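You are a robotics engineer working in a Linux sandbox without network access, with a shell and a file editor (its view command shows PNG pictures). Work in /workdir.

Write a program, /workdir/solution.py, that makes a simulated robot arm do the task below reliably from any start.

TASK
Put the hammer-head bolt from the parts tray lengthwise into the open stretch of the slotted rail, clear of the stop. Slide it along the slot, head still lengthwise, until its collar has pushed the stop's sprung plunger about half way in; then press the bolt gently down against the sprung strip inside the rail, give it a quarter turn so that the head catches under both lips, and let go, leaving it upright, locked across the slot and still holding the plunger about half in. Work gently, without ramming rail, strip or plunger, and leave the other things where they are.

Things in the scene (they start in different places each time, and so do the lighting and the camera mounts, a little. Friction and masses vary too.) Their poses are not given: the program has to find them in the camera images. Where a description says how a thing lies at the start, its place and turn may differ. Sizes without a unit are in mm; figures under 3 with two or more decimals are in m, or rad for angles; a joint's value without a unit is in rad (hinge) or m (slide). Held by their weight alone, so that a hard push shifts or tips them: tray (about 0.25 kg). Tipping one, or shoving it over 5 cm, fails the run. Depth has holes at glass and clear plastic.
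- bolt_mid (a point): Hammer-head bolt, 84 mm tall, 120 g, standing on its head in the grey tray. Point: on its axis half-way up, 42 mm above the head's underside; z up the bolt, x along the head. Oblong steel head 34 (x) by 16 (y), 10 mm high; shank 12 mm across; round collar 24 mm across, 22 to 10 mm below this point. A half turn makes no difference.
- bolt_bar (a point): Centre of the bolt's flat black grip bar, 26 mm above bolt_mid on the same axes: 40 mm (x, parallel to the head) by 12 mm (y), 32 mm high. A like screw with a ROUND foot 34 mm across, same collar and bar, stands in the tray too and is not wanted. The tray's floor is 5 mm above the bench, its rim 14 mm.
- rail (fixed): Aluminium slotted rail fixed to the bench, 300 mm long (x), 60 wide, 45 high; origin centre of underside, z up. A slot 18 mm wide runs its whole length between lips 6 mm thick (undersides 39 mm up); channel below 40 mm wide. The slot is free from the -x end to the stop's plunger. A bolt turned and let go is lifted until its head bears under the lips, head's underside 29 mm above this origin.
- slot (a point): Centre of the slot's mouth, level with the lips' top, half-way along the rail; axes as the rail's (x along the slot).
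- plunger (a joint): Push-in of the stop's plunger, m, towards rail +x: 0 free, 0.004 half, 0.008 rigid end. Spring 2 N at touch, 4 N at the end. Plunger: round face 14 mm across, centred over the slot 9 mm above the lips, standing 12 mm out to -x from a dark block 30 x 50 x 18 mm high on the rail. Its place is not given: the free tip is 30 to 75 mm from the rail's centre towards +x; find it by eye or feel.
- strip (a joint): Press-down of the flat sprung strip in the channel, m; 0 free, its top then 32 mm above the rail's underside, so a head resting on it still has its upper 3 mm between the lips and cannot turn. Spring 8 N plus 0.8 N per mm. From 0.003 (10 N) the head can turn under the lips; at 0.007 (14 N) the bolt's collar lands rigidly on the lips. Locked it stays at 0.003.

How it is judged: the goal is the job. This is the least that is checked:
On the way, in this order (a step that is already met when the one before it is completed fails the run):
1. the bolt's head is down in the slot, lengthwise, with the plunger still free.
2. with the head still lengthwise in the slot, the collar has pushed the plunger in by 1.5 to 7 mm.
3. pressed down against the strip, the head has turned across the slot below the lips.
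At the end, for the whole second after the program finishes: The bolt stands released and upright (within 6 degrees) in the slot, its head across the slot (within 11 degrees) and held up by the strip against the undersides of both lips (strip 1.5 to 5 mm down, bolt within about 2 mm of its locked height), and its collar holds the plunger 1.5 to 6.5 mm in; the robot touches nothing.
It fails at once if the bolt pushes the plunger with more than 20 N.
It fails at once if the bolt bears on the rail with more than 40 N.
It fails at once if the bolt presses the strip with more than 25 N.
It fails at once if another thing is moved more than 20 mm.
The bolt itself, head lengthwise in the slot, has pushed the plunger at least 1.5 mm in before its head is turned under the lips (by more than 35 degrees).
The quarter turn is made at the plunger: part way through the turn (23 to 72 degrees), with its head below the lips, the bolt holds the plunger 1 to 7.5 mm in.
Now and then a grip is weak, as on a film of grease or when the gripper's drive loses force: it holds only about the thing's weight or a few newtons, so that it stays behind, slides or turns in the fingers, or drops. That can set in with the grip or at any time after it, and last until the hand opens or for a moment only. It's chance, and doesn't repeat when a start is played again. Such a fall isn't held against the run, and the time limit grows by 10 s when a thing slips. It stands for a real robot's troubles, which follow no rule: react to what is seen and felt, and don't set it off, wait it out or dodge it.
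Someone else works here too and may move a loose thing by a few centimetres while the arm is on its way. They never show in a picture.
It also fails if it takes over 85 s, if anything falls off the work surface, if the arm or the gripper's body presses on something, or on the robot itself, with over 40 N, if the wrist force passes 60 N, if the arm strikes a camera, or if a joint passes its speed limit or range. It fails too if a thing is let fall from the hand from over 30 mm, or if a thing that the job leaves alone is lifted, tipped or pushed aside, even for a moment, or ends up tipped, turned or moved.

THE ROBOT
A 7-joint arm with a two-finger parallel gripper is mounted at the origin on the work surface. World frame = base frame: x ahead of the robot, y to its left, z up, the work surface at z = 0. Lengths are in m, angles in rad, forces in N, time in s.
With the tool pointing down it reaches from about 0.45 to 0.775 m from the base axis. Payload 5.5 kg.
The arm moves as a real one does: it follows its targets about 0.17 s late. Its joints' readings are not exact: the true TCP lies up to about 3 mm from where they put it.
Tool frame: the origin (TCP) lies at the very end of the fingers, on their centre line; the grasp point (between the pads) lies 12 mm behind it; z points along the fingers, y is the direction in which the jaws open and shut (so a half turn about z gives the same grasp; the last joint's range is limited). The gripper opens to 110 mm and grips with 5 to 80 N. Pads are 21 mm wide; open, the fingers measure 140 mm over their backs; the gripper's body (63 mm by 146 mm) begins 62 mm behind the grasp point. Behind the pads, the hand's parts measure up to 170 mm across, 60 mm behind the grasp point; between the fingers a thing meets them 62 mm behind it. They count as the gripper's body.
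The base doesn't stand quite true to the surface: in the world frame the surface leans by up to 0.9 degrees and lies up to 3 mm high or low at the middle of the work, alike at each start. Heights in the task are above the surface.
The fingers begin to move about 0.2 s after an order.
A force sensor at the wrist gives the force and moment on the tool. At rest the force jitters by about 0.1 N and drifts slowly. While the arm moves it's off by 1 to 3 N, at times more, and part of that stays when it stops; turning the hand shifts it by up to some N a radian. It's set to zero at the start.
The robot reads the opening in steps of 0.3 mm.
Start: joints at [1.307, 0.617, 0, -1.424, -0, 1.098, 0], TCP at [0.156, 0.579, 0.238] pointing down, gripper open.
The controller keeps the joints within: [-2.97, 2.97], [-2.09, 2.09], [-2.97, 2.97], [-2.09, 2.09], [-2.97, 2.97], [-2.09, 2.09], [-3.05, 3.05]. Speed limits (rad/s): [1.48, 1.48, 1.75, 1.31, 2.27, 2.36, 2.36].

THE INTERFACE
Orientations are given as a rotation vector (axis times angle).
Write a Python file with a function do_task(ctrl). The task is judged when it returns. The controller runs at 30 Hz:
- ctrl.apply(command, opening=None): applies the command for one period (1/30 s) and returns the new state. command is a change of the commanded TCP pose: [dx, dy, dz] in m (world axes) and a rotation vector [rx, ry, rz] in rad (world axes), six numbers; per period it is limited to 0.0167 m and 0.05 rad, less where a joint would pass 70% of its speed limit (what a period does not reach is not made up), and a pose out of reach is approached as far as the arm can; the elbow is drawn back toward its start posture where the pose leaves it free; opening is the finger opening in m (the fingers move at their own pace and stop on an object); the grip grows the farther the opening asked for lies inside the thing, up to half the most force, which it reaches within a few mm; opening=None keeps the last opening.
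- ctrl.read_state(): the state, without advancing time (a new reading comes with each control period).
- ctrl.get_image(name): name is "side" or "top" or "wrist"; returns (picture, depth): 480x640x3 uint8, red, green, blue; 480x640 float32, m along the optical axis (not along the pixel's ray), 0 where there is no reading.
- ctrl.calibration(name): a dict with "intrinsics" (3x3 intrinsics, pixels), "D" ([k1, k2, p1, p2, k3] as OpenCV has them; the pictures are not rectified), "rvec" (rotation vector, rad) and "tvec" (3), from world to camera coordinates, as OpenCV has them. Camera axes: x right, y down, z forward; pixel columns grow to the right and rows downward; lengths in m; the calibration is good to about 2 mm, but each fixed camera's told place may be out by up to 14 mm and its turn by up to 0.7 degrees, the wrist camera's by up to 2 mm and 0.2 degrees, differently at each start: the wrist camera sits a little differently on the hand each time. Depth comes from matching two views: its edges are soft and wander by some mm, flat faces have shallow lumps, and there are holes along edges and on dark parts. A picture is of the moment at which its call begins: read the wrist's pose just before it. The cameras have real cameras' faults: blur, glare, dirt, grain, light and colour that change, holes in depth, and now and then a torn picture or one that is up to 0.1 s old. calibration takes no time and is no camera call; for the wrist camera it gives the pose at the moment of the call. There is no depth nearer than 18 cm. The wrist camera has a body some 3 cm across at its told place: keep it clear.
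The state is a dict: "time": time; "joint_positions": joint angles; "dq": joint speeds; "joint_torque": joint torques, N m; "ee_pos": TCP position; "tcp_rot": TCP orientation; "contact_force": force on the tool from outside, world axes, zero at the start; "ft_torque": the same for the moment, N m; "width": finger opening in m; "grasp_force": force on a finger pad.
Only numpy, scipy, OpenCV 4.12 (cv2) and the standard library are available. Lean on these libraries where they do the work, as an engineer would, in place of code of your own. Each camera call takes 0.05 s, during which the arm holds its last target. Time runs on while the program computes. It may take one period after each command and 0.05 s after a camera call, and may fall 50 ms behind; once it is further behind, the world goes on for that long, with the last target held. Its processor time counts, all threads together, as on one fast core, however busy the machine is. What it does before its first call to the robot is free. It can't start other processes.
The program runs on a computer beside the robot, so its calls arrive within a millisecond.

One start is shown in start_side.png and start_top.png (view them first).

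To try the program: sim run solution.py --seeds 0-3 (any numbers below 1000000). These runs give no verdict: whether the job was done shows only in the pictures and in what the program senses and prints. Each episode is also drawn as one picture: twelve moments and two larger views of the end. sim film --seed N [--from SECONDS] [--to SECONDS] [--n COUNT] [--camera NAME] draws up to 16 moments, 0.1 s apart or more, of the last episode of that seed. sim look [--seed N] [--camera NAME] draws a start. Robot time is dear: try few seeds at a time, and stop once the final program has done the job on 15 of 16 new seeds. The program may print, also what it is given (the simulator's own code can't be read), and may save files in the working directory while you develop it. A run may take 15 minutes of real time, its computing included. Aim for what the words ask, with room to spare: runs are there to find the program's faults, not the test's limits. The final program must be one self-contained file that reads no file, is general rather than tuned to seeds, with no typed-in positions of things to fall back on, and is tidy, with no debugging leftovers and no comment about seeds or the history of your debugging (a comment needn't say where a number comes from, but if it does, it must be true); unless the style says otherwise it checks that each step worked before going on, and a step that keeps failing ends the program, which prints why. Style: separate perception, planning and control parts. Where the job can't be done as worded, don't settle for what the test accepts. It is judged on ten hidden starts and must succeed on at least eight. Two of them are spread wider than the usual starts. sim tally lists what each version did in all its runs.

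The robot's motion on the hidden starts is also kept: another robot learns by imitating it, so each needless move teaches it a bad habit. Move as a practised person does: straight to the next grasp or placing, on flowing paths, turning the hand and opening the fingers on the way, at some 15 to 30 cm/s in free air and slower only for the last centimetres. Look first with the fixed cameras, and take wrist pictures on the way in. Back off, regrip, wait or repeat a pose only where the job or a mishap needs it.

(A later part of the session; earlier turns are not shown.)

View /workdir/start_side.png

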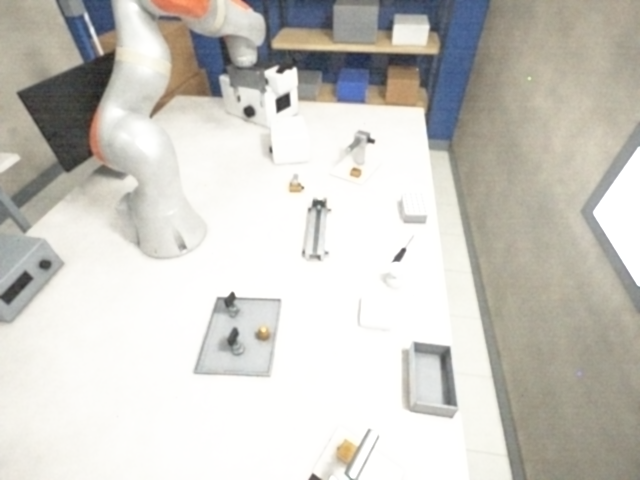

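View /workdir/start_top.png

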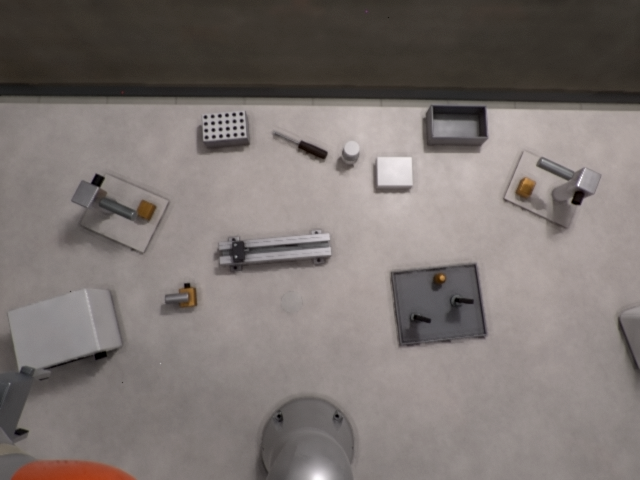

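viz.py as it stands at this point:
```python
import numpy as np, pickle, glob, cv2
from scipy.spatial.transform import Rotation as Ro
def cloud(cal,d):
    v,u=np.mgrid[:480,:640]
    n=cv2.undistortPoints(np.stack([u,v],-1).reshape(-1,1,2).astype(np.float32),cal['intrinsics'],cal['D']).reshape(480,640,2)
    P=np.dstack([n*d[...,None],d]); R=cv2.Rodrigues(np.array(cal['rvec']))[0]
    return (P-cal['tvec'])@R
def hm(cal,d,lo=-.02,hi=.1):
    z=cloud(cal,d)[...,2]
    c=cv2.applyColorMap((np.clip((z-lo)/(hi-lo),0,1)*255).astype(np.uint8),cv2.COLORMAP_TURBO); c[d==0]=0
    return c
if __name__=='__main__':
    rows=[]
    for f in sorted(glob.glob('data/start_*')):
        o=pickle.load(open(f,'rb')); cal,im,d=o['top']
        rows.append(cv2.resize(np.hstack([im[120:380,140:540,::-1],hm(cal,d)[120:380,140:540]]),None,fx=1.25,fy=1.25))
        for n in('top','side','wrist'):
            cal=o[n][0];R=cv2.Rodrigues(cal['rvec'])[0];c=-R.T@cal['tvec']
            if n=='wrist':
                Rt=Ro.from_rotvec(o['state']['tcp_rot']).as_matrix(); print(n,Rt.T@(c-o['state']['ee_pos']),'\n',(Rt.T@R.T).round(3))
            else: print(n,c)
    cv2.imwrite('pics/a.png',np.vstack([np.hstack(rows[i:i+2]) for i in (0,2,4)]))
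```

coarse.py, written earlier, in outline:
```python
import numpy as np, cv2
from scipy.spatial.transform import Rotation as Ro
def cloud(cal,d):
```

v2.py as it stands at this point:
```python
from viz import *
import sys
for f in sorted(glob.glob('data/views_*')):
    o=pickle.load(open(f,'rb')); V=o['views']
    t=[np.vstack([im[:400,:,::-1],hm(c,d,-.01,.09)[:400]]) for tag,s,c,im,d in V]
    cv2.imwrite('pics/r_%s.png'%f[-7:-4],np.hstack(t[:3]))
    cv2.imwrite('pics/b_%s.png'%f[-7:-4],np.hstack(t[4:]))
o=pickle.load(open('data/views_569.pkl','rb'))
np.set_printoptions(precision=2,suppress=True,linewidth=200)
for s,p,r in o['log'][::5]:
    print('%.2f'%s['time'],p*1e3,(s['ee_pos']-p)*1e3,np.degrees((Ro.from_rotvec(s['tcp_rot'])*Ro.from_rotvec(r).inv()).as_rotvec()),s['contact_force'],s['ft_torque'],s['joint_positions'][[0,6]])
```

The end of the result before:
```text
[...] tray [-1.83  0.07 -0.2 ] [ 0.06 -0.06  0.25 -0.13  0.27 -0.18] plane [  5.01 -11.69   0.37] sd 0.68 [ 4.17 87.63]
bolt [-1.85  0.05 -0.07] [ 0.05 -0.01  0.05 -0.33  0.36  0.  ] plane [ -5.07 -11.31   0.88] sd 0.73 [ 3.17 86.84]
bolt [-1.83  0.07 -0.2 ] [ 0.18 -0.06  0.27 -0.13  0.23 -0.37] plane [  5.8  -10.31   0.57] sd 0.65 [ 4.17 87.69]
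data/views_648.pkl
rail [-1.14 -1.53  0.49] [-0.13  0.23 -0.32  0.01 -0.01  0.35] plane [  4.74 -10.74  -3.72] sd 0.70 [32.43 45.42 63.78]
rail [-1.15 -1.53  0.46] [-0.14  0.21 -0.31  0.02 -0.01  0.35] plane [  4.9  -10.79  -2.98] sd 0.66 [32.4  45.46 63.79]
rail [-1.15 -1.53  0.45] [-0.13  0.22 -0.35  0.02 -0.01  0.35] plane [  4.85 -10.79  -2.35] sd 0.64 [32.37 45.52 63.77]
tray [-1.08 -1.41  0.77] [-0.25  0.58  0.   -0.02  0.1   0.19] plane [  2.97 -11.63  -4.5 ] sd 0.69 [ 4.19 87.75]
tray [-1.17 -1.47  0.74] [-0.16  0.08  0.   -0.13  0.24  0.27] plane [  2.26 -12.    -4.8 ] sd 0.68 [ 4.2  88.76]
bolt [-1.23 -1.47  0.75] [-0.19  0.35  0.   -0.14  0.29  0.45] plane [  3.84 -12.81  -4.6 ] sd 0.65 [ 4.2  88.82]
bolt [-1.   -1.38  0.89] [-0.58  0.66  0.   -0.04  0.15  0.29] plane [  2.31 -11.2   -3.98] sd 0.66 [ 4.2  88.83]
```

```bash
cd /workdir; cat > v5.py <<'E'
from viz import *
from coarse import survey
rows=[]
for f in sorted(glob.glob('data/start_*')):
    o=pickle.load(open(f,'rb')); c,rail,bolts=survey(*o['top']); r=[]
    for b,an in bolts:
      for n in('top','side'):
        cal,im,d=o[n]
        u,v=cv2.projectPoints(np.array([[*b,.035+c[2]]]),cal['rvec'],cal['tvec'],cal['intrinsics'],cal['D'])[0][0,0].round().astype(int)
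        cr=im[v-20:v+20,u-20:u+20,::-1]; cr=cv2.normalize(cr,None,0,255,cv2.NORM_MINMAX)
        z0=np.median(cloud(cal,d)[v-20:v+20,u-20:u+20,2])
        r+=[cr,hm(cal,d,z0-.01,z0+.04)[v-20:v+20,u-20:u+20]]
    rows.append(cv2.resize(np.hstack(r),None,fx=5,fy=5,interpolation=cv2.INTER_NEAREST))
cv2.imwrite('pics/a.png',np.vstack(rows))
E
python3 v5.py
```

View /workdir/pics/a.png

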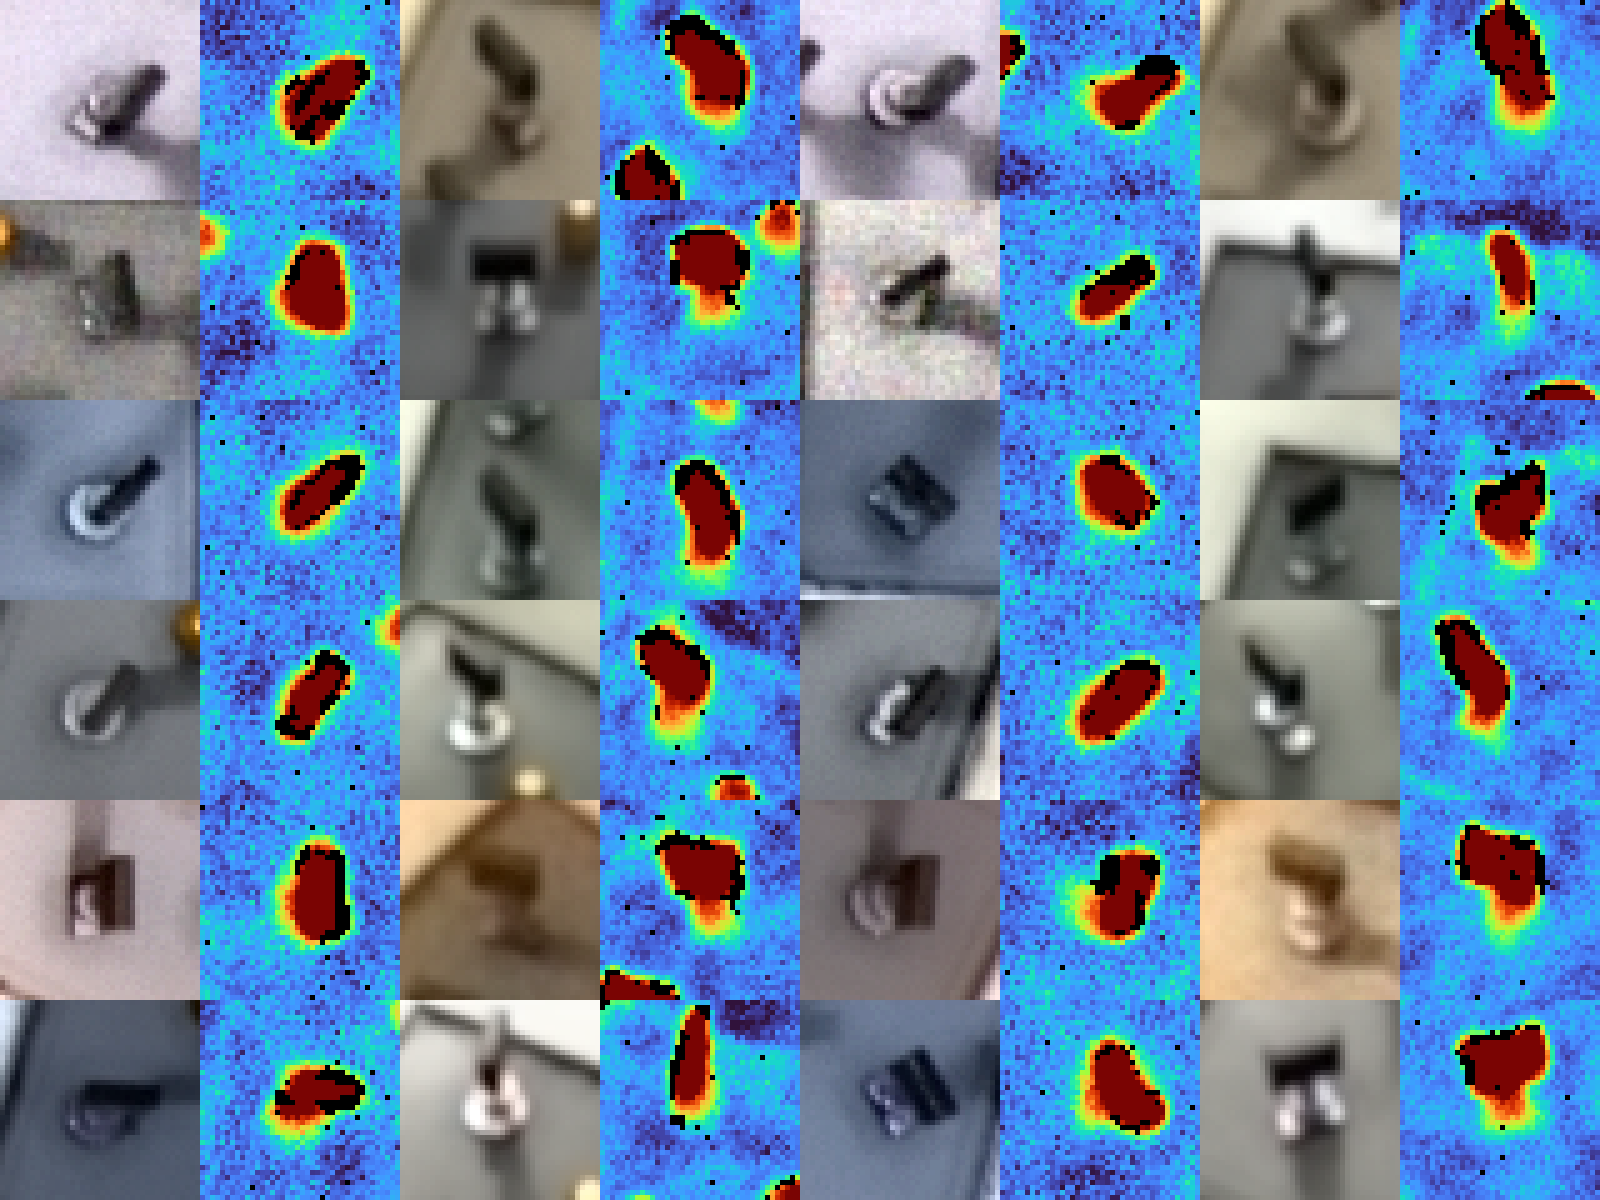

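```bash
cd /workdir; cat > p_head.py <<'E'
"""Lock a hammer-head bolt in a slotted rail, against the stop's sprung plunger.

The file has four parts: perception (pictures to poses), planning (poses to hand
goals), control (smooth, guarded arm motion) and the job that strings them together.

A pose is the 6-vector [x, y, z, yaw, b, a]: a turn by yaw about z, followed by
leans b and a about the world's y and x axes. A hand pose with no lean points
straight down. Units are m, rad, N and s.
"""
from collections import deque
from dataclasses import dataclass
from itertools import product

import cv2
import numpy as np
from scipy.ndimage import gaussian_filter1d, map_coordinates
from scipy.optimize import least_squares
from scipy.spatial.transform import Rotation

cv2.setNumThreads(1)

MM = 0.001
TICK = 1 / 30

# Bolt; heights are above the head's underside.
BOLT_HEIGHT = 84 * MM
BAR_HALF = np.array([20, 6, 16]) * MM
BAR_MID = 68 * MM
HEAD_HEIGHT = 10 * MM
COLLAR_RADIUS = 12 * MM

# Rail; heights are above the bench.
LIP_TOP = 45 * MM
STRIP_TOP = 32 * MM
LOCKED_HEIGHT = 29 * MM
BLOCK_HALF = np.array([15, 25, 9]) * MM
BLOCK_TOP = 63 * MM
PLUNGER_OUT = 12 * MM
PLUNGER_HALF_IN = 4 * MM

# Hand.
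PAD_HALF_WIDTH = 10.5 * MM
FULL_OPENING = 110 * MM
GRIP_HEIGHT = BAR_MID - 12 * MM          # TCP above the head's underside
FLIP = Rotation.from_euler("x", np.pi)


class StepFailed(Exception):
    """A step did not work; the message says why."""


def rotation(pose):
    return Rotation.from_euler("zyx", pose[3:])


def place(pose, points):
    """Points given in a pose's own frame, in the world."""
    return rotation(pose).apply(points) + pose[:3]


def local(pose, points):
    """World points in a pose's own frame."""
    return rotation(pose).apply(points - pose[:3], inverse=True)


def shifted(pose, x=0.0, y=0.0, z=0.0, yaw=0.0):
    """A pose moved along its own axes and turned about its own z."""
    return np.r_[place(pose, [x, y, z]), pose[3] + yaw, pose[4:]]


def wrap(angle, period=2 * np.pi):
    return (angle + period / 2) % period - period / 2


E
cat > p_perc.py <<'E'
# --------------------------------------------------------------------------------------
# Perception
# --------------------------------------------------------------------------------------

class Camera:
    """A lens at a known place in the world."""

    def __init__(self, calibration, shift=np.zeros(3)):
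        self.matrix = np.asarray(calibration["intrinsics"], float)
        self.distortion = np.asarray(calibration["D"], float)
        self.rot = Rotation.from_rotvec(calibration["rvec"]).as_matrix()
        self.centre = shift - self.rot.T @ calibration["tvec"]

    def project(self, points):
        seen = (np.reshape(points, (-1, 3)) - self.centre) @ self.rot.T
        return cv2.projectPoints(seen, np.zeros(3), np.zeros(3), self.matrix, self.distortion)[0][:, 0]

    def rays(self, pixels):
        """World directions through pixels, scaled to unit depth."""
        flat = cv2.undistortPoints(pixels.reshape(-1, 1, 2).astype(np.float32), self.matrix, self.distortion)
        return (np.c_[flat[:, 0], np.ones(len(flat))] @ self.rot).reshape(*pixels.shape[:-1], 3)


class View:
    """One colour and depth picture, with the camera and hand pose it was taken from."""

    def __init__(self, camera, colour, depth, hand):
        self.camera, self.depth, self.hand = camera, depth, hand
        self.grey = cv2.medianBlur(np.ascontiguousarray(colour[..., 1]), 3).astype(np.float32)

    def window(self, centre, half):
        """Pixel bounds (left, top, right, bottom) of an upright box in the world."""
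        pixels = self.camera.project(centre + np.array(list(product((-1, 1), repeat=3))) * half)
        return np.clip([pixels.min(0), pixels.max(0)], 0, [640, 480]).astype(int).ravel()

    def cloud(self, window=(0, 0, 640, 480), step=1):
        """World points of a window as an image, NaN where there is no depth."""
        left, top, right, bottom = window
        rows, cols = np.mgrid[top:bottom:step, left:right:step]
        if rows.size == 0:
            return np.full((1, 1, 3), np.nan)
        depth = self.depth[rows, cols]
        depth = np.where(depth > 0, depth, np.nan)
        return self.camera.centre + self.camera.rays(np.dstack([cols, rows])) * depth[..., None]


@dataclass
class Bench:
    """The work surface, z = slope . (x, y) + offset."""
    slope: np.ndarray
    offset: float

    def height(self, points):
        return points[..., 2] - points[..., :2] @ self.slope - self.offset

    def pose(self, xy, height, yaw):
        """A pose square to the surface."""
        return np.r_[xy, xy @ self.slope + self.offset + height, yaw, -self.slope[0], self.slope[1]]


def fit_bench(points, tolerance):
    """The lowest large plane among the points near z = 0."""
    points = points[np.abs(points[..., 2]) < 0.04]
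    if len(points) < 150:
        return None
    design = np.c_[points[:, :2], np.ones(len(points))]
    rng = np.random.default_rng(0)
    trios = rng.integers(len(points), size=(80, 3))
    planes = (np.linalg.pinv(design[trios]) @ points[trios, 2:])[..., 0]
    errors = points[:, 2] - planes @ design.T
    scores = (np.abs(errors) < tolerance).sum(1) - 3 * (errors < -2 * tolerance).sum(1)
    plane = planes[scores.argmax()]
    for _ in range(3):
        near = np.abs(points[:, 2] - design @ plane) < tolerance
        plane = np.linalg.lstsq(design[near], points[near, 2], rcond=None)[0]
    return Bench(plane[:2], plane[2])


def blobs(mask, least):
    """Masks of the connected patches that have at least so many pixels."""
    joined = cv2.morphologyEx(mask.astype(np.uint8), cv2.MORPH_CLOSE, np.ones((3, 3), np.uint8))
    count, labels, stats, _ = cv2.connectedComponentsWithStats(joined)
    return [(labels == i) & mask for i in range(1, count) if stats[i, cv2.CC_STAT_AREA] >= least]


def footprint(points):
    """Centre, length, width and direction of the tightest rectangle round the points."""
    centre, (length, width), angle = cv2.minAreaRect((points[:, :2] / MM).astype(np.float32))
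    if length < width:
        length, width, angle = width, length, angle + 90
    return np.array(centre) * MM, length * MM, width * MM, np.radians(angle)


def fit_edges(view, segments, move, unknowns, reaches):
    """Fit a dark model to its outline in the picture.

    segments are (start, end, outward direction) in the model; move(points, x) puts model
    points in the world for the unknowns x, which are scaled to about a millimetre of
    motion. Returns x and, for each segment, the share of it that lies on a clear edge.
    """
    samples = 12
    model = np.vstack([np.linspace(start, end, samples) for start, end, _ in segments])
    outward = np.repeat([segment[2] for segment in segments], samples, axis=0)
    index = np.arange(len(model))
    x = np.zeros(unknowns)
    for reach in reaches:
        pixels = view.camera.project(move(model, x))
        ends = pixels.reshape(-1, samples, 2)
        normal = np.repeat((ends[:, -1] - ends[:, 0])[:, ::-1] * [1, -1], samples, axis=0)
        normal /= np.linalg.norm(normal, axis=1, keepdims=True)
        outside = view.camera.project(move(model + outward * MM, x)) - pixels
        normal *= np.sign((outside * normal).sum(1, keepdims=True))

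        steps = np.arange(-reach, reach + 0.1, 0.25)
        probes = pixels[:, None] + steps[:, None] * normal[:, None]
        profile = map_coordinates(view.grey, [probes[..., 1], probes[..., 0]], order=1, mode="nearest")
        rise = 4 * gaussian_filter1d(profile, 3, axis=1, order=1, mode="nearest")
        best = (rise / np.sqrt(profile.mean(1, keepdims=True) + profile + 10)).argmax(1)
        best = np.array([max(k - 2, 0) + r[max(k - 2, 0):k + 3].argmax() for k, r in zip(best, rise)])
        clear = rise[index, best] > 2.5
        found = probes[index, best]

        def misfit(x):
            return ((view.camera.project(move(model, x)) - found) * normal).sum(1)

        now = misfit(x)
        slopes = np.column_stack([misfit(x + axis) - now for axis in np.eye(unknowns)])
        system = np.vstack([slopes[clear], 0.05 * np.eye(unknowns)])
        start = np.r_[now[clear], 0.05 * x]
        change = least_squares(lambda d: start + system @ d, np.zeros(unknowns), lambda d: system,
                               loss="soft_l1", f_scale=0.4, xtol=0.02, max_nfev=15).x
        x = x + change
    on_edge = clear & (np.abs(now + slopes @ change) < 1.3)
    return x, on_edge.reshape(-1, samples).mean(1)


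def box_outline(half, eye):
    """The edges of a box that form its silhouette from an eye given in the box's frame."""
    segments = []
    for along, i, j in ((0, 1, 2), (1, 2, 0), (2, 0, 1)):
        for side_i, side_j in product((-1, 1), repeat=2):
            if (side_i * eye[i] > half[i]) != (side_j * eye[j] > half[j]):
                outward, run = np.zeros(3), np.zeros(3)
                outward[[i, j]] = side_i, side_j
                run[along] = half[along] - 2 * MM
                hidden = j if side_i * eye[i] > half[i] else i
                segments.append((outward * half - run, outward * half + run, outward * np.eye(3)[hidden]))
    return segments


def refine_box(view, pose, half):
    """Sharpen x, y and yaw of a dark box from its outline; also tells how well it fits."""
    frame = rotation(pose).as_matrix()
    segments = [s for s in box_outline(half, local(pose, view.camera.centre))
                if np.linalg.norm(np.subtract(*view.camera.project([place(pose, s[0]), place(pose, s[1])]))) > 8]

    def move(points, x):
        turn = cv2.Rodrigues(np.array([0, 0, x[2] * 0.05]))[0]
        return (points @ turn.T + [x[0] * MM, x[1] * MM, 0]) @ frame.T + pose[:3]

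    x, shares = fit_edges(view, segments, move, 3, (6, 3))
    return shifted(pose, x[0] * MM, x[1] * MM, yaw=x[2] * 0.05), shares.mean()


def camera_mount_error(view):
    """Where the wrist camera sits, less where it is told to (tool axes), from the open pads."""
    w, h = FULL_OPENING / 2, PAD_HALF_WIDTH
    edges = np.array([[(-8 * MM, w, 0), (8 * MM, w, 0), (0, -1, 0)],
                      [(h, w, -3 * MM), (h, w, -18 * MM), (1, 0, 0)],
                      [(-h, w + MM, 0), (-h, w + 10 * MM, 0), (-1, 0, 0)]])
    tool = (rotation(view.hand) * FLIP).as_matrix()
    x, shares = fit_edges(view, np.vstack([edges, edges * [1, -1, 1]]),
                          lambda points, x: (points - x * MM) @ tool.T + view.hand[:3], 3, (9, 4))
    return x * MM if shares.mean() > 0.6 and np.abs(x).max() < 3.5 else None


@dataclass
class Survey:
    """What the top camera shows; places are good to a centimetre or two."""
    bench: Bench
    stop: np.ndarray      # pose on the bench under the stop block's centre, x along the rail's +x
    screws: list          # poses of the feet of the things that have a grip bar
    relief: np.ndarray    # x, y and height of all that stands on the bench


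def survey_bench(view):
    points = view.cloud((60, 60, 620, 440))
    radius = np.hypot(points[..., 0], points[..., 1])
    points[(radius < 0.25) | (radius > 0.95)] = np.nan
    bench = fit_bench(points[::9, ::9], 5 * MM)
    if bench is None:
        return None
    height = bench.height(points)
    grey = view.grey[60:440, 60:620]
    bench_grey = np.median(grey[np.abs(height) < 5 * MM])
    stop, screws = None, []
    for blob in blobs(height > 28 * MM, 15):
        cloud, heights = points[blob], height[blob]
        centre, length, width, angle = footprint(cloud)
        top = np.percentile(heights, 93)
        if 0.27 < length < 0.34 and 0.045 < width < 0.1 and top < 0.07:
            axis = np.array([np.cos(angle), np.sin(angle)])
            along = np.median((cloud[np.argsort(heights)[-120:], :2] - centre) @ axis)
            stop = bench.pose(centre + along * axis, 0, angle + np.pi * (along < 0))
        elif length < 0.075 and width < 0.05 and 0.06 < top < 0.1:
            bar = cloud[heights > top - 15 * MM]
            darkness = np.percentile(grey[blob], 30) / bench_grey
            if darkness < 0.6:
                centre, _, _, angle = footprint(bar)
                screws.append((darkness, bench.pose(centre, 5 * MM, angle)))
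    screws = [pose for _, pose in sorted(screws, key=lambda item: item[0])[:2]]
    raised = height > 12 * MM
    return Survey(bench, stop, screws, np.c_[points[raised][:, :2], height[raised]])


@dataclass
class Screw:
    """An upright thing with a grip bar, as the wrist camera shows it."""
    pose: np.ndarray      # of the foot's underside, x along the bar
    height: float         # of the foot's underside above the bench
    oblong: float         # evidence for the hammer head: +1 sure, -1 surely round, 0 unseen


def foot_evidence(pose, points):
    """Beside a hammer head one sees the floor, where the round foot shows its top."""
    x, y, z = local(pose, points).T
    beside = (np.hypot(x, y) < 15.5 * MM) & (np.abs(y) > 11 * MM)
    floor = np.sum(beside & (z > -5 * MM) & (z < 4 * MM))
    top = np.sum(beside & (z > 6.5 * MM) & (z < 13 * MM))
    return (floor - top) / (floor + top + 6)


def find_screws(view, bench, near, reach):
    """The upright screws within reach of a place."""
    points = view.cloud(view.window(np.r_[near[:2], 0.06], np.array([reach, reach, 0.06]) + [0.02, 0.02, 0]))
    height = bench.height(points)
    screws = []
    for blob in blobs((height > 0.072) & (height < 0.145), 80):
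        top = np.percentile(height[blob], 90)
        top = np.median(height[blob & (height > top - 3 * MM)])
        face = blob & (height > top - 2.5 * MM)
        centre, length, width, angle = footprint(points[max(blobs(face, 1), key=np.sum)])
        if 33 * MM < length < 48 * MM and 7 * MM < width < 19 * MM and np.linalg.norm(centre - near[:2]) < reach:
            bar = bench.pose(centre, top - BAR_HALF[2], angle)
            sharp, quality = refine_box(view, bar, BAR_HALF)
            pose = shifted(sharp if quality > 0.5 else bar, z=-BAR_MID)
            low = points[height < top - BOLT_HEIGHT + 15 * MM]
            screws.append(Screw(pose, top - BOLT_HEIGHT, foot_evidence(pose, low)))
    return screws


def find_stop(view, bench, guess):
    """The pose on the bench under the stop block's centre, or None if it is not seen well."""
    points = view.cloud(view.window(guess[:3] + [0, 0, 0.055], np.array([0.06, 0.06, 0.015])))
    height = bench.height(points)
    for blob in blobs(np.abs(height - BLOCK_TOP) < 5 * MM, 600):
        solid = cv2.morphologyEx(blob.astype(np.uint8), cv2.MORPH_CLOSE, np.ones((5, 5), np.uint8))
        x, y, _ = local(guess, points[blob & (solid > 0)]).T
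        middle = np.mean(np.percentile(y, [2, 98]))
        wings = np.abs(y - middle) > 10 * MM          # leaves out the plunger
        if wings.sum() < 200:
            continue
        centre, length, width, angle = footprint(points[blob][wings])
        if 44 * MM < length < 58 * MM and 24 * MM < width < 38 * MM:
            top = np.median(height[blob])
            yaw = guess[3] + wrap(angle + np.pi / 2 - guess[3], np.pi)
            block, quality = refine_box(view, bench.pose(centre, top - BLOCK_HALF[2], yaw), BLOCK_HALF)
            if quality > 0.55:
                return shifted(block, z=BLOCK_HALF[2] - BLOCK_TOP)
    return None


E
cat p_head.py p_perc.py > perc.py; cat > t1.py <<'E'
from perc import *
import pickle,glob,time
np.set_printoptions(precision=2,suppress=True,linewidth=200)
def hp(s): return np.r_[s['ee_pos'],(Rotation.from_rotvec(s['tcp_rot'])*FLIP).as_euler('zyx')]
def show(p): return None if p is None else np.r_[p[:3]*1e3,np.degrees(p[3:])]
for f in sorted(glob.glob('data/start_*')):
    o=pickle.load(open(f,'rb'))
    for k in('top','top2'):
        cal,im,d=o[k]; t=time.time(); S=survey_bench(View(Camera(cal),im,d,None)); print('%.3f'%(time.time()-t),show(S.stop)[:4],[show(s)[[0,1,3]] for s in S.screws])
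    cal,im,d=o['wrist']; t=time.time();print(camera_mount_error(View(Camera(cal),im,d,hp(o['state'])))*1e3,time.time()-t)
for f in sorted(glob.glob('data/views_*')):
    print(f); o=pickle.load(open(f,'rb')); cal,im,d=o['top']; S=survey_bench(View(Camera(cal),im,d,None)); e=None
    print(show(S.stop),[show(s)[[0,1,3]] for s in S.screws])
    for tag,s,cal,im,d in o['views']:
        if e is None: e=camera_mount_error(View(Camera(cal),im,d,hp(s)))
        t=time.time()
        v=View(Camera(cal,Rotation.from_rotvec(s['tcp_rot']).apply(e)),im,d,hp(s)); b=fit_bench(v.cloud(step=12),1.5*MM); t1=time.time()-t
        if tag=='rail': print(show(find_stop(v,b,S.stop)),'%.3f %.3f'%(t1,time.time()-t))
        else: print([(show(x.pose)[:4],round(float(x.height*1e3),1),round(float(x.oblong),2)) for x in find_screws(v,b,np.mean(S.screws,0),.11)],b.slope*1e3,'%.3f'%(time.time()-t))
E
OMP_NUM_THREADS=1 python3 t1.py
```

```text
0.102 [554.86 202.88   4.02  91.91] [array([ 481.61, -450.11,  129.26]), array([ 494.19, -368.91,  141.13])]
0.072 [555.18 205.3    4.38  92.04] [array([ 495.6 , -369.74,  129.33]), array([ 482.73, -451.97,  134.68])]
[-0.17 -0.18  1.21] 0.009338140487670898
0.095 [609.57 239.58   5.93  78.8 ] [array([ 506.81, -138.97,  118.28]), array([ 559.5 , -246.42,  178.62])]
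0.083 [611.31 239.     5.9   77.02] [array([ 506.81, -136.82,  135.4 ]), array([ 558.96, -243.54,  172.4 ])]
[-1.74  0.06 -0.19] 0.008990049362182617
0.078 [632.28 240.16  -5.6  102.74] [array([ 546.34, -318.8 ,  132.08]), array([ 532.93, -224.01,   45.39])]
0.068 [632.46 238.23  -5.97 102.94] [array([ 530.81, -226.04,   27.6 ]), array([ 546.98, -320.95,  133.22])]
[-1.19 -1.54  0.4 ] 0.007187843322753906
0.087 [592.25 274.13   5.31  74.93] [array([ 484.94, -198.22,  142.76]), array([ 447.63, -307.23,  132.68])]
0.075 [592.22 272.44   5.41  75.08] [array([ 485.97, -198.52,  139.64]), array([ 446.57, -305.68,  144.31])]
[-1.32  0.49  1.11] 0.005153179168701172
0.053 [693.53 112.23  -9.88  77.25] [array([ 459.11, -350.69,  176.52]), array([ 451.54, -439.92,  157.53])]
0.055 [693.91 112.67  -9.56  76.72] [array([ 453.78, -436.23,  170.21]), array([ 460.48, -350.63,  175.89])]
[ 0.06 -0.15 -1.25] 0.00731348991394043
0.086 [675.08 194.54  -6.59  83.82] [array([ 516.82, -373.31,   32.26]), array([ 548.45, -260.53,   97.11])]
0.081 [676.07 191.44  -6.41  82.67] [array([ 515.76, -372.41,   38.46]), array([ 544.42, -259.53,   84.23])]
[ 1.2   0.31 -0.54] 0.008357524871826172
data/views_569.pkl
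[592.25 274.13   5.31  74.93   0.02  -0.36] [array([ 484.94, -198.22,  142.76]), array([ 447.63, -307.23,  132.68])]
[582.11 273.89  -1.91  76.43  -0.12  -0.53] 0.004 0.023
[582.19 274.21  -2.11  76.74  -0.14  -0.57] 0.003 0.028
None 0.003 0.024
[] [ 1.25 -9.9 ] 0.031
[(array([ 474.89, -200.92,    5.2 ,  145.98]), 3.8, -0.92), (array([ 438.82, -312.21,    6.38,  145.52]), 3.7, 0.93)] [  0.11 -11.1 ] 0.136
[(array([ 439.98, -310.93,    5.93,  150.03]), 3.6, 0.96), (array([ 476.4 , -199.97,    5.22,  149.27]), 3.7, -0.94)] [ 3.31 -8.31] 0.140
[(array([ 438.85, -310.35,    6.06,  145.38]), 3.8, 0.96)] [  0.42 -12.4 ] 0.092
data/views_595.pkl
[609.57 239.58   5.93  78.8   -0.39  -0.32] [array([ 506.81, -138.97,  118.28]), array([ 559.5 , -246.42,  178.62])]
[599.81 237.74  -1.    78.66  -0.37  -0.55] 0.003 0.012
[599.51 237.79  -1.15  78.47  -0.37  -0.59] 0.003 0.015
None 0.002 0.016
[(array([ 499.74, -142.06,    5.8 ,  120.18]), 3.6, -0.92)] [  5.73 -11.22] 0.030
[(array([ 498.64, -142.36,    5.46,  127.34]), 3.8, -0.95), (array([ 545.08, -250.24,    6.61,   13.92]), 3.4, 0.93)] [  4.86 -12.23] 0.089
[(array([ 544.61, -250.86,    6.43,    6.99]), 3.5, 0.87)] [  2.99 -12.95] 0.057
[(array([ 498.94, -140.43,    5.35,  120.85]), 3.7, -0.93)] [  5.91 -10.29] 0.057
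data/views_648.pkl
[632.28 240.16  -5.6  102.74   0.01   0.17] [array([ 546.34, -318.8 ,  132.08]), array([ 532.93, -224.01,   45.39])]
[643.38 214.67  -4.84 103.03  -0.3   -0.65] 0.004 0.020
[643.27 214.99  -4.11 103.47  -0.29  -0.63] 0.003 0.023
[643.06 215.23  -3.5  103.24  -0.26  -0.63] 0.003 0.028
[] [  3.15 -11.63] 0.031
[(array([ 540.78, -245.62,    3.19,   45.16]), 4.8, 0.65)] [  2.27 -12.27] 0.086
[(array([ 540.28, -246.04,    3.6 ,   44.02]), 4.8, 0.62), (array([ 554.07, -343.37,    4.94,  131.79]), 4.9, -0.96)] [  3.69 -12.6 ] 0.123
[(array([ 540.21, -245.76,    4.05,   40.4 ]), 4.9, 0.79)] [  2.22 -11.6 ] 0.079
```

```bash
cd /workdir; cat > t2.py <<'E'
import perc
from perc import *
import pickle,glob,time
np.set_printoptions(precision=2,suppress=True,linewidth=200)
def hp(s): return np.r_[s['ee_pos'],(Rotation.from_rotvec(s['tcp_rot'])*FLIP).as_euler('zyx')]
def show(p): return None if p is None else np.r_[p[:3]*1e3,np.degrees(p[3:])]
tiles=[];orig=perc.refine_box
def rb(view,pose,half):
    out,q=orig(view,pose,half); u,v=view.camera.project(pose[:3])[0].astype(int); K=3;H=55
    M=np.array([[K,0,K*(H-u)],[0,K,K*(H-v)]],float); t=cv2.warpAffine(im[...,::-1].copy(),M,(2*H*K,2*H*K),flags=cv2.INTER_CUBIC)
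    for p,c in((pose,(255,0,0)),(out,(0,0,255))):
        for s in box_outline(half,local(p,view.camera.centre)):
            for x in view.camera.project(place(p,np.linspace(s[0],s[1],6))): cv2.circle(t,tuple(np.round(M@[*x,1]).astype(int)),1,c,-1)
    cv2.putText(t,'%.2f'%q,(5,20),0,.6,(0,160,0),2);tiles.append(t); print(show(pose)[:4],show(out)[:4],q); return out,q
perc.refine_box=rb
for f in sorted(glob.glob('data/views_*')):
    print(f); o=pickle.load(open(f,'rb')); cal,im,d=o['top']; S=survey_bench(View(Camera(cal),im,d,None)); e=None
    for tag,s,cal,im,d in o['views']:
        if e is None: e=camera_mount_error(View(Camera(cal),im,d,hp(s)))
        v=View(Camera(cal,Rotation.from_rotvec(s['tcp_rot']).apply(e)),im,d,hp(s)); b=fit_bench(v.cloud(step=12),1.5*MM)
        find_stop(v,b,S.stop) if tag=='rail' else find_screws(v,b,np.mean(S.screws,0),.11)
while len(tiles)%6: tiles.append(tiles[0]*0)
cv2.imwrite('pics/a.png',np.vstack([np.hstack(tiles[i:i+6]) for i in range(0,len(tiles),6)]))
E
OMP_NUM_THREADS=1 python3 t2.py
```

View /workdir/pics/a.png

```text
data/views_569.pkl
[581.93 274.62  52.09  76.47] [582.   274.4   52.09  76.43] 0.9166666666666667
[581.92 274.64  51.89  78.26] [582.07 274.75  51.89  76.74] 0.9166666666666667
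[ 474.42 -199.6    73.19  146.94] [ 474.88 -200.16   73.2   145.98] 0.7916666666666666
[ 438.76 -309.73   74.35  145.82] [ 438.81 -311.46   74.37  145.52] 0.7777777777777777
[ 441.48 -309.3    73.92  146.53] [ 439.76 -310.36   73.93  150.03] 0.5277777777777778
[ 475.97 -198.74   73.21  145.47] [ 476.17 -199.4    73.22  149.27] 0.5416666666666666
[ 438.82 -309.51   74.05  145.38] [ 438.82 -310.83   74.07  144.66] 0.4861111111111111
data/views_595.pkl
[599.24 238.47  52.99  78.62] [599.46 238.26  53.    78.66] 0.9166666666666667
[599.43 238.6   52.84  78.67] [599.16 238.34  52.85  78.47] 0.8125
[ 499.25 -139.     73.77  123.32] [ 499.35 -141.3    73.8   120.18] 0.6805555555555557
[ 498.19 -140.64   73.44  124.77] [ 498.31 -141.53   73.45  127.34] 0.5277777777777778
[ 544.07 -248.55   74.59   10.74] [ 544.75 -249.41   74.6    13.92] 0.6944444444444445
[ 545.28 -249.54   74.42   10.02] [ 544.41 -249.98   74.42    6.99] 0.6666666666666666
[ 497.99 -139.21   73.34  125.  ] [ 498.53 -139.73   73.35  120.85] 0.6944444444444443
data/views_648.pkl
[643.13 215.78  49.15 102.63] [643.1  215.28  49.16 103.03] 0.8333333333333334
[643.17 216.02  49.89 104.32] [642.99 215.58  49.89 103.47] 0.9166666666666667
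[642.92 215.69  50.5  103.09] [642.82 215.82  50.49 103.24] 0.9583333333333333
[ 539.02 -244.6    71.18   44.38] [ 540.62 -244.79   71.19   45.16] 0.9583333333333334
[ 539.65 -244.73   71.58   46.62] [ 540.03 -245.18   71.59   44.02] 0.9833333333333332
[ 554.   -342.9    72.94  134.93] [ 553.82 -342.51   72.93  131.79] 0.6805555555555555
[ 540.5  -244.37   72.04   45.27] [ 540.06 -244.97   72.05   40.4 ] 0.5833333333333334
```

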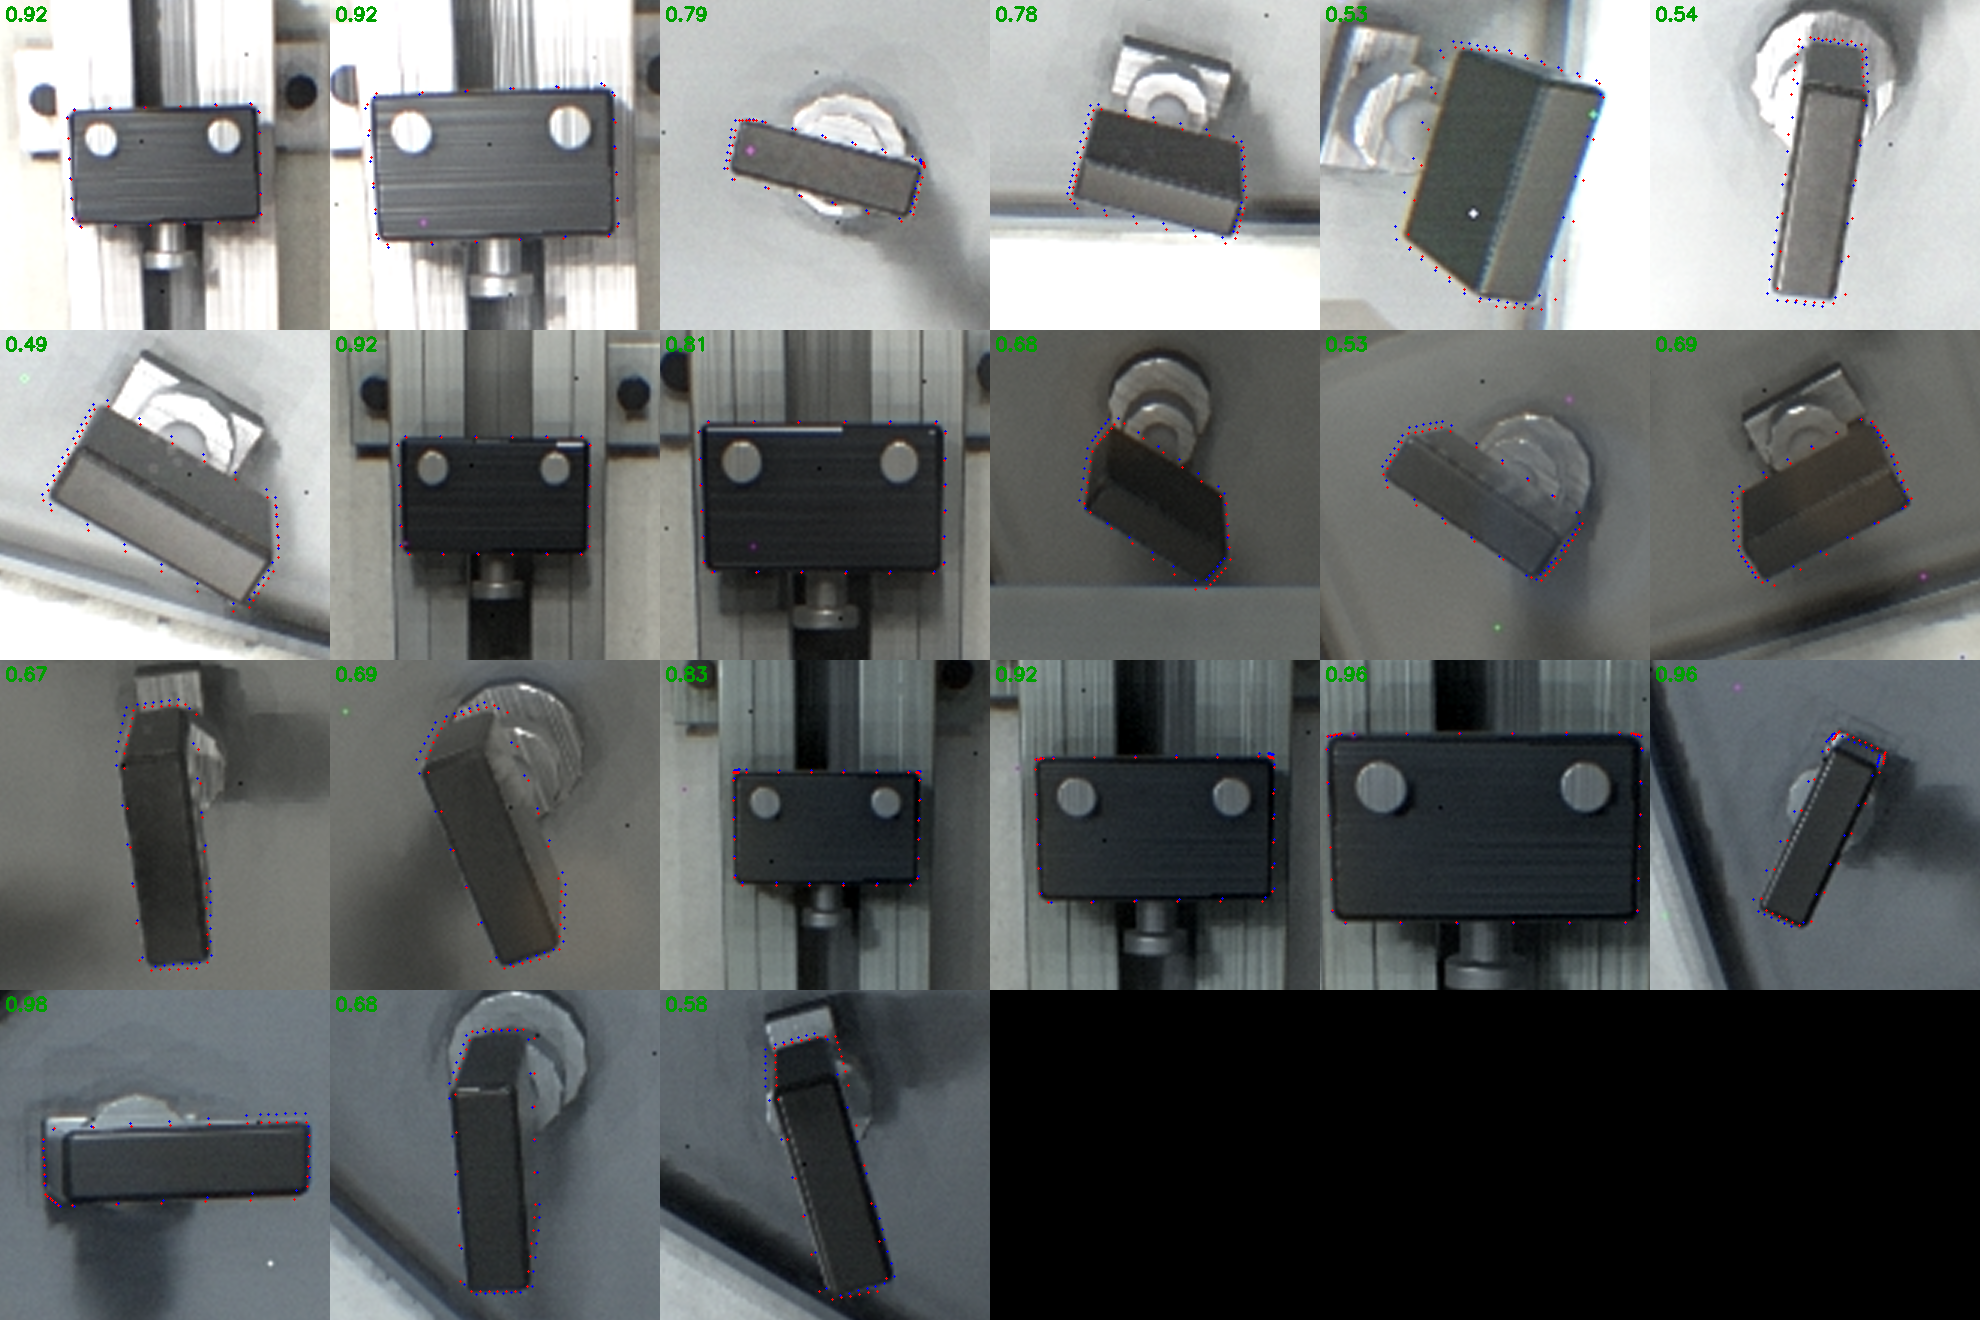

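```bash
cd /workdir; python3 - <<'E'
import re
h=open('p_head.py').read()
h=h.replace('''    return Rotation.from_euler("zyx", pose[3:])
''','''    return Rotation.from_euler("zyx", pose[3:]).as_matrix()
''').replace("return rotation(pose).apply(points) + pose[:3]","return points @ rotation(pose).T + pose[:3]").replace("return rotation(pose).apply(points - pose[:3], inverse=True)","return (points - pose[:3]) @ rotation(pose)")
h=h.replace('FLIP = Rotation.from_euler("x", np.pi)','FLIP = np.diag([1.0, -1.0, -1.0])         # tool axes in a hand pose\'s frame')
h=h.replace("COLLAR_RADIUS = 12 * MM\n","COLLAR_RADIUS = 12 * MM\nEDGE_RADIUS = 1.2 * MM                   # rounding of the bar's and the block's edges\n")
h=h.replace("from itertools","from functools import lru_cache\nfrom itertools")
open('p_head.py','w').write(h)
p=open('p_perc.py').read()
a=p.index('    def rays(self'); b=p.index('class View')
p=p[:a].rstrip()+'\n\n\n'+p[b:]
p=p.replace('class Camera:','''@lru_cache
def pixel_rays(matrix, distortion):
    """For each pixel, its direction in the camera's frame at unit depth."""
    rows, cols = np.mgrid[:480, :640].astype(np.float32)
    flat = cv2.undistortPoints(np.dstack([cols, rows]).reshape(-1, 1, 2), np.reshape(matrix, (3, 3)),
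                               np.array(distortion))
    return np.dstack([flat.reshape(480, 640, 2), np.ones((480, 640), np.float32)])


class Camera:''')
p=p.replace('''calibration["tvec"]
''','''calibration["tvec"]
        self.rays = pixel_rays(tuple(self.matrix.flat), tuple(self.distortion))
''')
a=p.index('        rows, cols = np.mgrid[top'); b=p.index('@dataclass\nclass Bench')
p=p[:a]+'''        part = np.s_[top:bottom:step, left:right:step]
        depth = self.depth[part]
        if depth.size == 0:
            return np.full((1, 1, 3), np.nan)
        seen = self.camera.rays[part] * np.where(depth > 0, depth, np.nan)[..., None]
        return (seen.reshape(-1, 3) @ self.camera.rot + self.camera.centre).reshape(seen.shape)


'''+p[b:]
a=p.index('def box_outline'); b=p.index('def camera_mount_error')
p=p[:a]+'''def box_outline(half, eye):
    """The silhouette of a box with rounded edges, from an eye given in the box's frame."""
    core = half - EDGE_RADIUS
    segments = []
    for along, i, j in ((0, 1, 2), (1, 2, 0), (2, 0, 1)):
        for side_i, side_j in product((-1, 1), repeat=2):
            if (side_i * eye[i] > core[i]) != (side_j * eye[j] > core[j]):
                middle, run = np.zeros(3), np.zeros(3)
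                middle[[i, j]] = side_i * core[i], side_j * core[j]
                run[along] = core[along] - MM
                outward = np.cross(run, eye - middle)
                outward *= np.sign(outward @ middle) / np.linalg.norm(outward)
                middle += EDGE_RADIUS * outward
                segments.append((middle - run, middle + run, outward))
    return segments


def refine_box(view, pose, half):
    """Sharpen x, y and yaw of a dark box from its outline; also tells how well it fits."""
    frame = rotation(pose)
    segments = [s for s in box_outline(half, local(pose, view.camera.centre))
                if np.ptp(view.camera.project(place(pose, np.array(s[:2]))), axis=0).max() > 8]

    def move(points, x):
        turn = cv2.Rodrigues(np.array([0, 0, x[2] * 0.05]))[0]
        swollen = points * (1 + x[3] * 0.3 * MM / half)       # blur and glare fatten or thin it
        return (swollen @ turn.T + [x[0] * MM, x[1] * MM, 0]) @ frame.T + pose[:3]

    x, shares = fit_edges(view, segments, move, 4, (6, 3))
    return shifted(pose, x[0] * MM, x[1] * MM, yaw=x[2] * 0.05), shares.mean()


'''+p[b:]
p=p.replace("(rotation(view.hand) * FLIP).as_matrix()","rotation(view.hand) @ FLIP")
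a=p.index('@dataclass\nclass Screw'); b=p.index('def find_stop')
p=p[:a]+'''@dataclass
class Screw:
    """An upright thing with a grip bar, as the wrist camera shows it."""
    pose: np.ndarray      # of the foot's underside, x along the bar
    height: float         # of the foot's underside above the bench
    oblong: float         # evidence for the hammer head: +1 sure, -1 surely round, 0 unseen
    tallness: float       # from the floor beside it to its top, as the depth has it


def measure_screw(view, bench, rough):
    """Pose and kind of the screw whose bar's top is near a point, or None."""
    points = view.cloud(view.window(rough - [0, 0, 0.042], np.array([0.03, 0.03, 0.047])))
    height = bench.height(points)
    close = np.linalg.norm(points - rough, axis=-1) < 0.032
    if close.sum() < 60:
        return None
    top = np.median(height[close & (height > np.percentile(height[close], 90) - 3 * MM)])
    faces = blobs(close & (height > top - 2.5 * MM), 60)
    if not faces:
        return None
    centre, length, width, angle = footprint(points[max(faces, key=np.sum)])
    if not (34 * MM < length < 48 * MM and 7 * MM < width < 19 * MM):
        return None
    bar = bench.pose(centre, top - BAR_HALF[2], angle)
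    sharp, quality = refine_box(view, bar, BAR_HALF)
    pose = shifted(sharp if quality > 0.55 else bar, z=-BAR_MID)

    # Beside a hammer head one sees the floor, where the round foot shows its own top.
    x, y, z = local(pose, points[height < top - 0.06]).T
    radius = np.hypot(x, y)
    beside = (radius < 15.5 * MM) & (np.abs(y) > 11 * MM)
    floor = np.sum(beside & (z > -5 * MM) & (z < 4 * MM))
    foot = np.sum(beside & (z > 6.5 * MM) & (z < 13 * MM))
    around = z[(radius > 22 * MM) & (radius < 35 * MM) & (np.abs(z) < 3 * MM)]
    tallness = BOLT_HEIGHT - (np.median(around) if len(around) > 100 else 0)
    return Screw(pose, top - BOLT_HEIGHT, (floor - foot) / (floor + foot + 6), tallness)


def find_screws(view, bench, near, reach):
    """The upright screws within reach of a place."""
    points = view.cloud(view.window(np.r_[near[:2], 0.1], np.array([reach + 0.02, reach + 0.02, 0.03])), step=3)
    height = bench.height(points)
    screws = []
    for blob in blobs((height > 0.075) & (height < 0.145), 10):
        crown = points[blob & (height > np.percentile(height[blob], 90) - 4 * MM)]
        centre, length, _, _ = footprint(crown)
        if length < 0.06 and np.linalg.norm(centre - near[:2]) < reach:
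            screws.append(measure_screw(view, bench, np.r_[centre, np.median(crown[:, 2])]))
    return [screw for screw in screws if screw is not None]


'''+p[b:]
p=p.replace('''    """The pose on the bench under the stop block's centre, or None if it is not seen well."""''','''    """The pose on the bench under the stop block's centre and the block's height, or None."""''')
p=p.replace("return shifted(block, z=BLOCK_HALF[2] - BLOCK_TOP)","return shifted(block, z=BLOCK_HALF[2] - BLOCK_TOP), top")
p=p.replace('''        solid = cv2.morphologyEx(blob.astype(np.uint8), cv2.MORPH_CLOSE, np.ones((5, 5), np.uint8))
        x, y, _ = local(guess, points[blob & (solid > 0)]).T
''','''        y = local(guess, points[blob])[:, 1]
''')
open('p_perc.py','w').write(p)
for t in('t1.py','t2.py'):
    s=open(t).read().replace("(Rotation.from_rotvec(s['tcp_rot'])*FLIP)","Rotation.from_matrix(Rotation.from_rotvec(s['tcp_rot']).as_matrix()@FLIP)").replace("show(find_stop(v,b,S.stop))","show((find_stop(v,b,S.stop) or [None])[0])").replace("round(float(x.height*1e3),1)","round(float(x.tallness*1e3),1)")
    open(t,'w').write(s)
E
cat p_head.py p_perc.py > perc.py; OMP_NUM_THREADS=1 python3 t1.py | tail -27;  OMP_NUM_THREADS=1 python3 t2.py
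```

```text
data/views_569.pkl
[592.25 274.13   5.31  74.93   0.02  -0.36] [array([ 484.94, -198.22,  142.76]), array([ 447.63, -307.23,  132.68])]
[582.04 273.96  -1.91  76.46  -0.12  -0.53] 0.003 0.011
[582.1  274.21  -2.11  76.5   -0.14  -0.57] 0.003 0.013
None 0.003 0.010
[] [ 1.25 -9.9 ] 0.006
[(array([ 474.83, -200.75,    5.2 ,  145.36]), 83.6, -0.92), (array([ 439.21, -311.32,    6.36,  144.22]), 83.6, 0.93)] [  0.11 -11.1 ] 0.024
[(array([ 440.25, -310.8 ,    5.92,  144.67]), 83.5, 0.96), (array([ 476.28, -199.7 ,    5.22,  145.74]), 83.6, -0.94)] [ 3.31 -8.31] 0.030
[(array([ 439.03, -311.22,    6.06,  144.29]), 83.6, 0.96)] [  0.42 -12.4 ] 0.016
data/views_595.pkl
[609.57 239.58   5.93  78.8   -0.39  -0.32] [array([ 506.81, -138.97,  118.28]), array([ 559.5 , -246.42,  178.62])]
[599.74 237.8   -1.    78.42  -0.37  -0.55] 0.003 0.011
[599.46 237.8   -1.15  78.49  -0.37  -0.59] 0.003 0.013
None 0.003 0.009
[(array([ 499.6 , -141.34,    5.79,  124.99]), 83.5, -0.92)] [  5.73 -11.22] 0.014
[(array([ 498.04, -142.03,    5.45,  124.5 ]), 83.5, -0.95), (array([ 545.01, -250.48,    6.61,    9.76]), 83.3, 0.93)] [  4.86 -12.23] 0.024
[(array([ 544.52, -250.5 ,    6.42,    9.15]), 83.4, 0.83)] [  2.99 -12.95] 0.016
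[(array([ 498.57, -141.01,    5.35,  124.99]), 83.5, -0.95)] [  5.91 -10.29] 0.017
data/views_648.pkl
[632.28 240.16  -5.6  102.74   0.01   0.17] [array([ 546.34, -318.8 ,  132.08]), array([ 532.93, -224.01,   45.39])]
[643.43 214.48  -4.84 103.45  -0.3   -0.65] 0.003 0.013
[643.32 214.87  -4.11 103.39  -0.29  -0.63] 0.003 0.013
[643.02 215.14  -3.5  103.24  -0.26  -0.63] 0.003 0.015
[] [  3.15 -11.63] 0.004
[(array([ 539.43, -247.24,    3.21,   45.87]), 84.7, 0.61)] [  2.27 -12.27] 0.017
[(array([ 540.28, -245.98,    3.59,   43.11]), 84.6, 0.63), (array([ 554.15, -344.21,    4.95,  133.31]), 84.7, -0.95)] [  3.69 -12.6 ] 0.028
[(array([ 540.65, -245.77,    4.05,   44.73]), 84.8, 0.81)] [  2.22 -11.6 ] 0.020
data/views_569.pkl
[581.93 274.62  52.09  76.47] [581.93 274.46  52.09  76.46] 0.8958333333333334
[581.92 274.64  51.89  78.26] [581.97 274.74  51.89  76.5 ] 0.9166666666666667
[ 474.42 -199.6    73.19  146.94] [ 474.83 -200.     73.2   145.36] 1.0
[ 438.76 -309.73   74.34  145.82] [ 439.2  -310.56   74.35  144.22] 0.9305555555555557
[ 441.48 -309.3    73.91  146.53] [ 440.02 -310.24   73.91  144.67] 0.9166666666666666
[ 475.97 -198.74   73.21  145.47] [ 476.06 -199.13   73.22  145.74] 0.986111111111111
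[ 438.82 -309.51   74.05  145.38] [ 439.   -310.37   74.06  144.29] 0.9583333333333334
data/views_595.pkl
[599.24 238.47  52.99  78.62] [599.39 238.32  52.99  78.42] 0.9166666666666667
[599.43 238.6   52.84  78.67] [599.11 238.35  52.84  78.49] 0.8333333333333334
[ 499.25 -139.     73.77  123.32] [ 499.21 -140.58   73.79  124.99] 0.9583333333333333
[ 498.19 -140.64   73.44  124.77] [ 497.71 -141.2    73.44  124.5 ] 0.8
[ 544.07 -248.55   74.58   10.74] [ 544.68 -249.65   74.6     9.76] 0.9444444444444445
[ 545.28 -249.54   74.42   10.02] [ 544.32 -249.62   74.42    9.15] 0.888888888888889
[ 497.99 -139.21   73.34  125.  ] [ 498.17 -140.31   73.35  124.99] 0.888888888888889
data/views_648.pkl
[643.13 215.78  49.15 102.63] [643.15 215.09  49.16 103.45] 0.8333333333333334
[643.17 216.02  49.89 104.32] [643.05 215.47  49.89 103.39] 0.9166666666666667
[642.92 215.69  50.5  103.09] [642.77 215.73  50.49 103.24] 0.9583333333333333
[ 539.02 -244.6    71.18   44.38] [ 539.28 -246.41   71.21   45.87] 0.8541666666666666
[ 539.65 -244.73   71.58   46.62] [ 540.03 -245.12   71.59   43.11] 0.8833333333333334
[ 554.   -342.9    72.94  134.93] [ 553.9  -343.35   72.94  133.31] 0.6666666666666666
[ 540.5  -244.37   72.04   45.27] [ 540.5  -244.98   72.05   44.73] 0.888888888888889
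```

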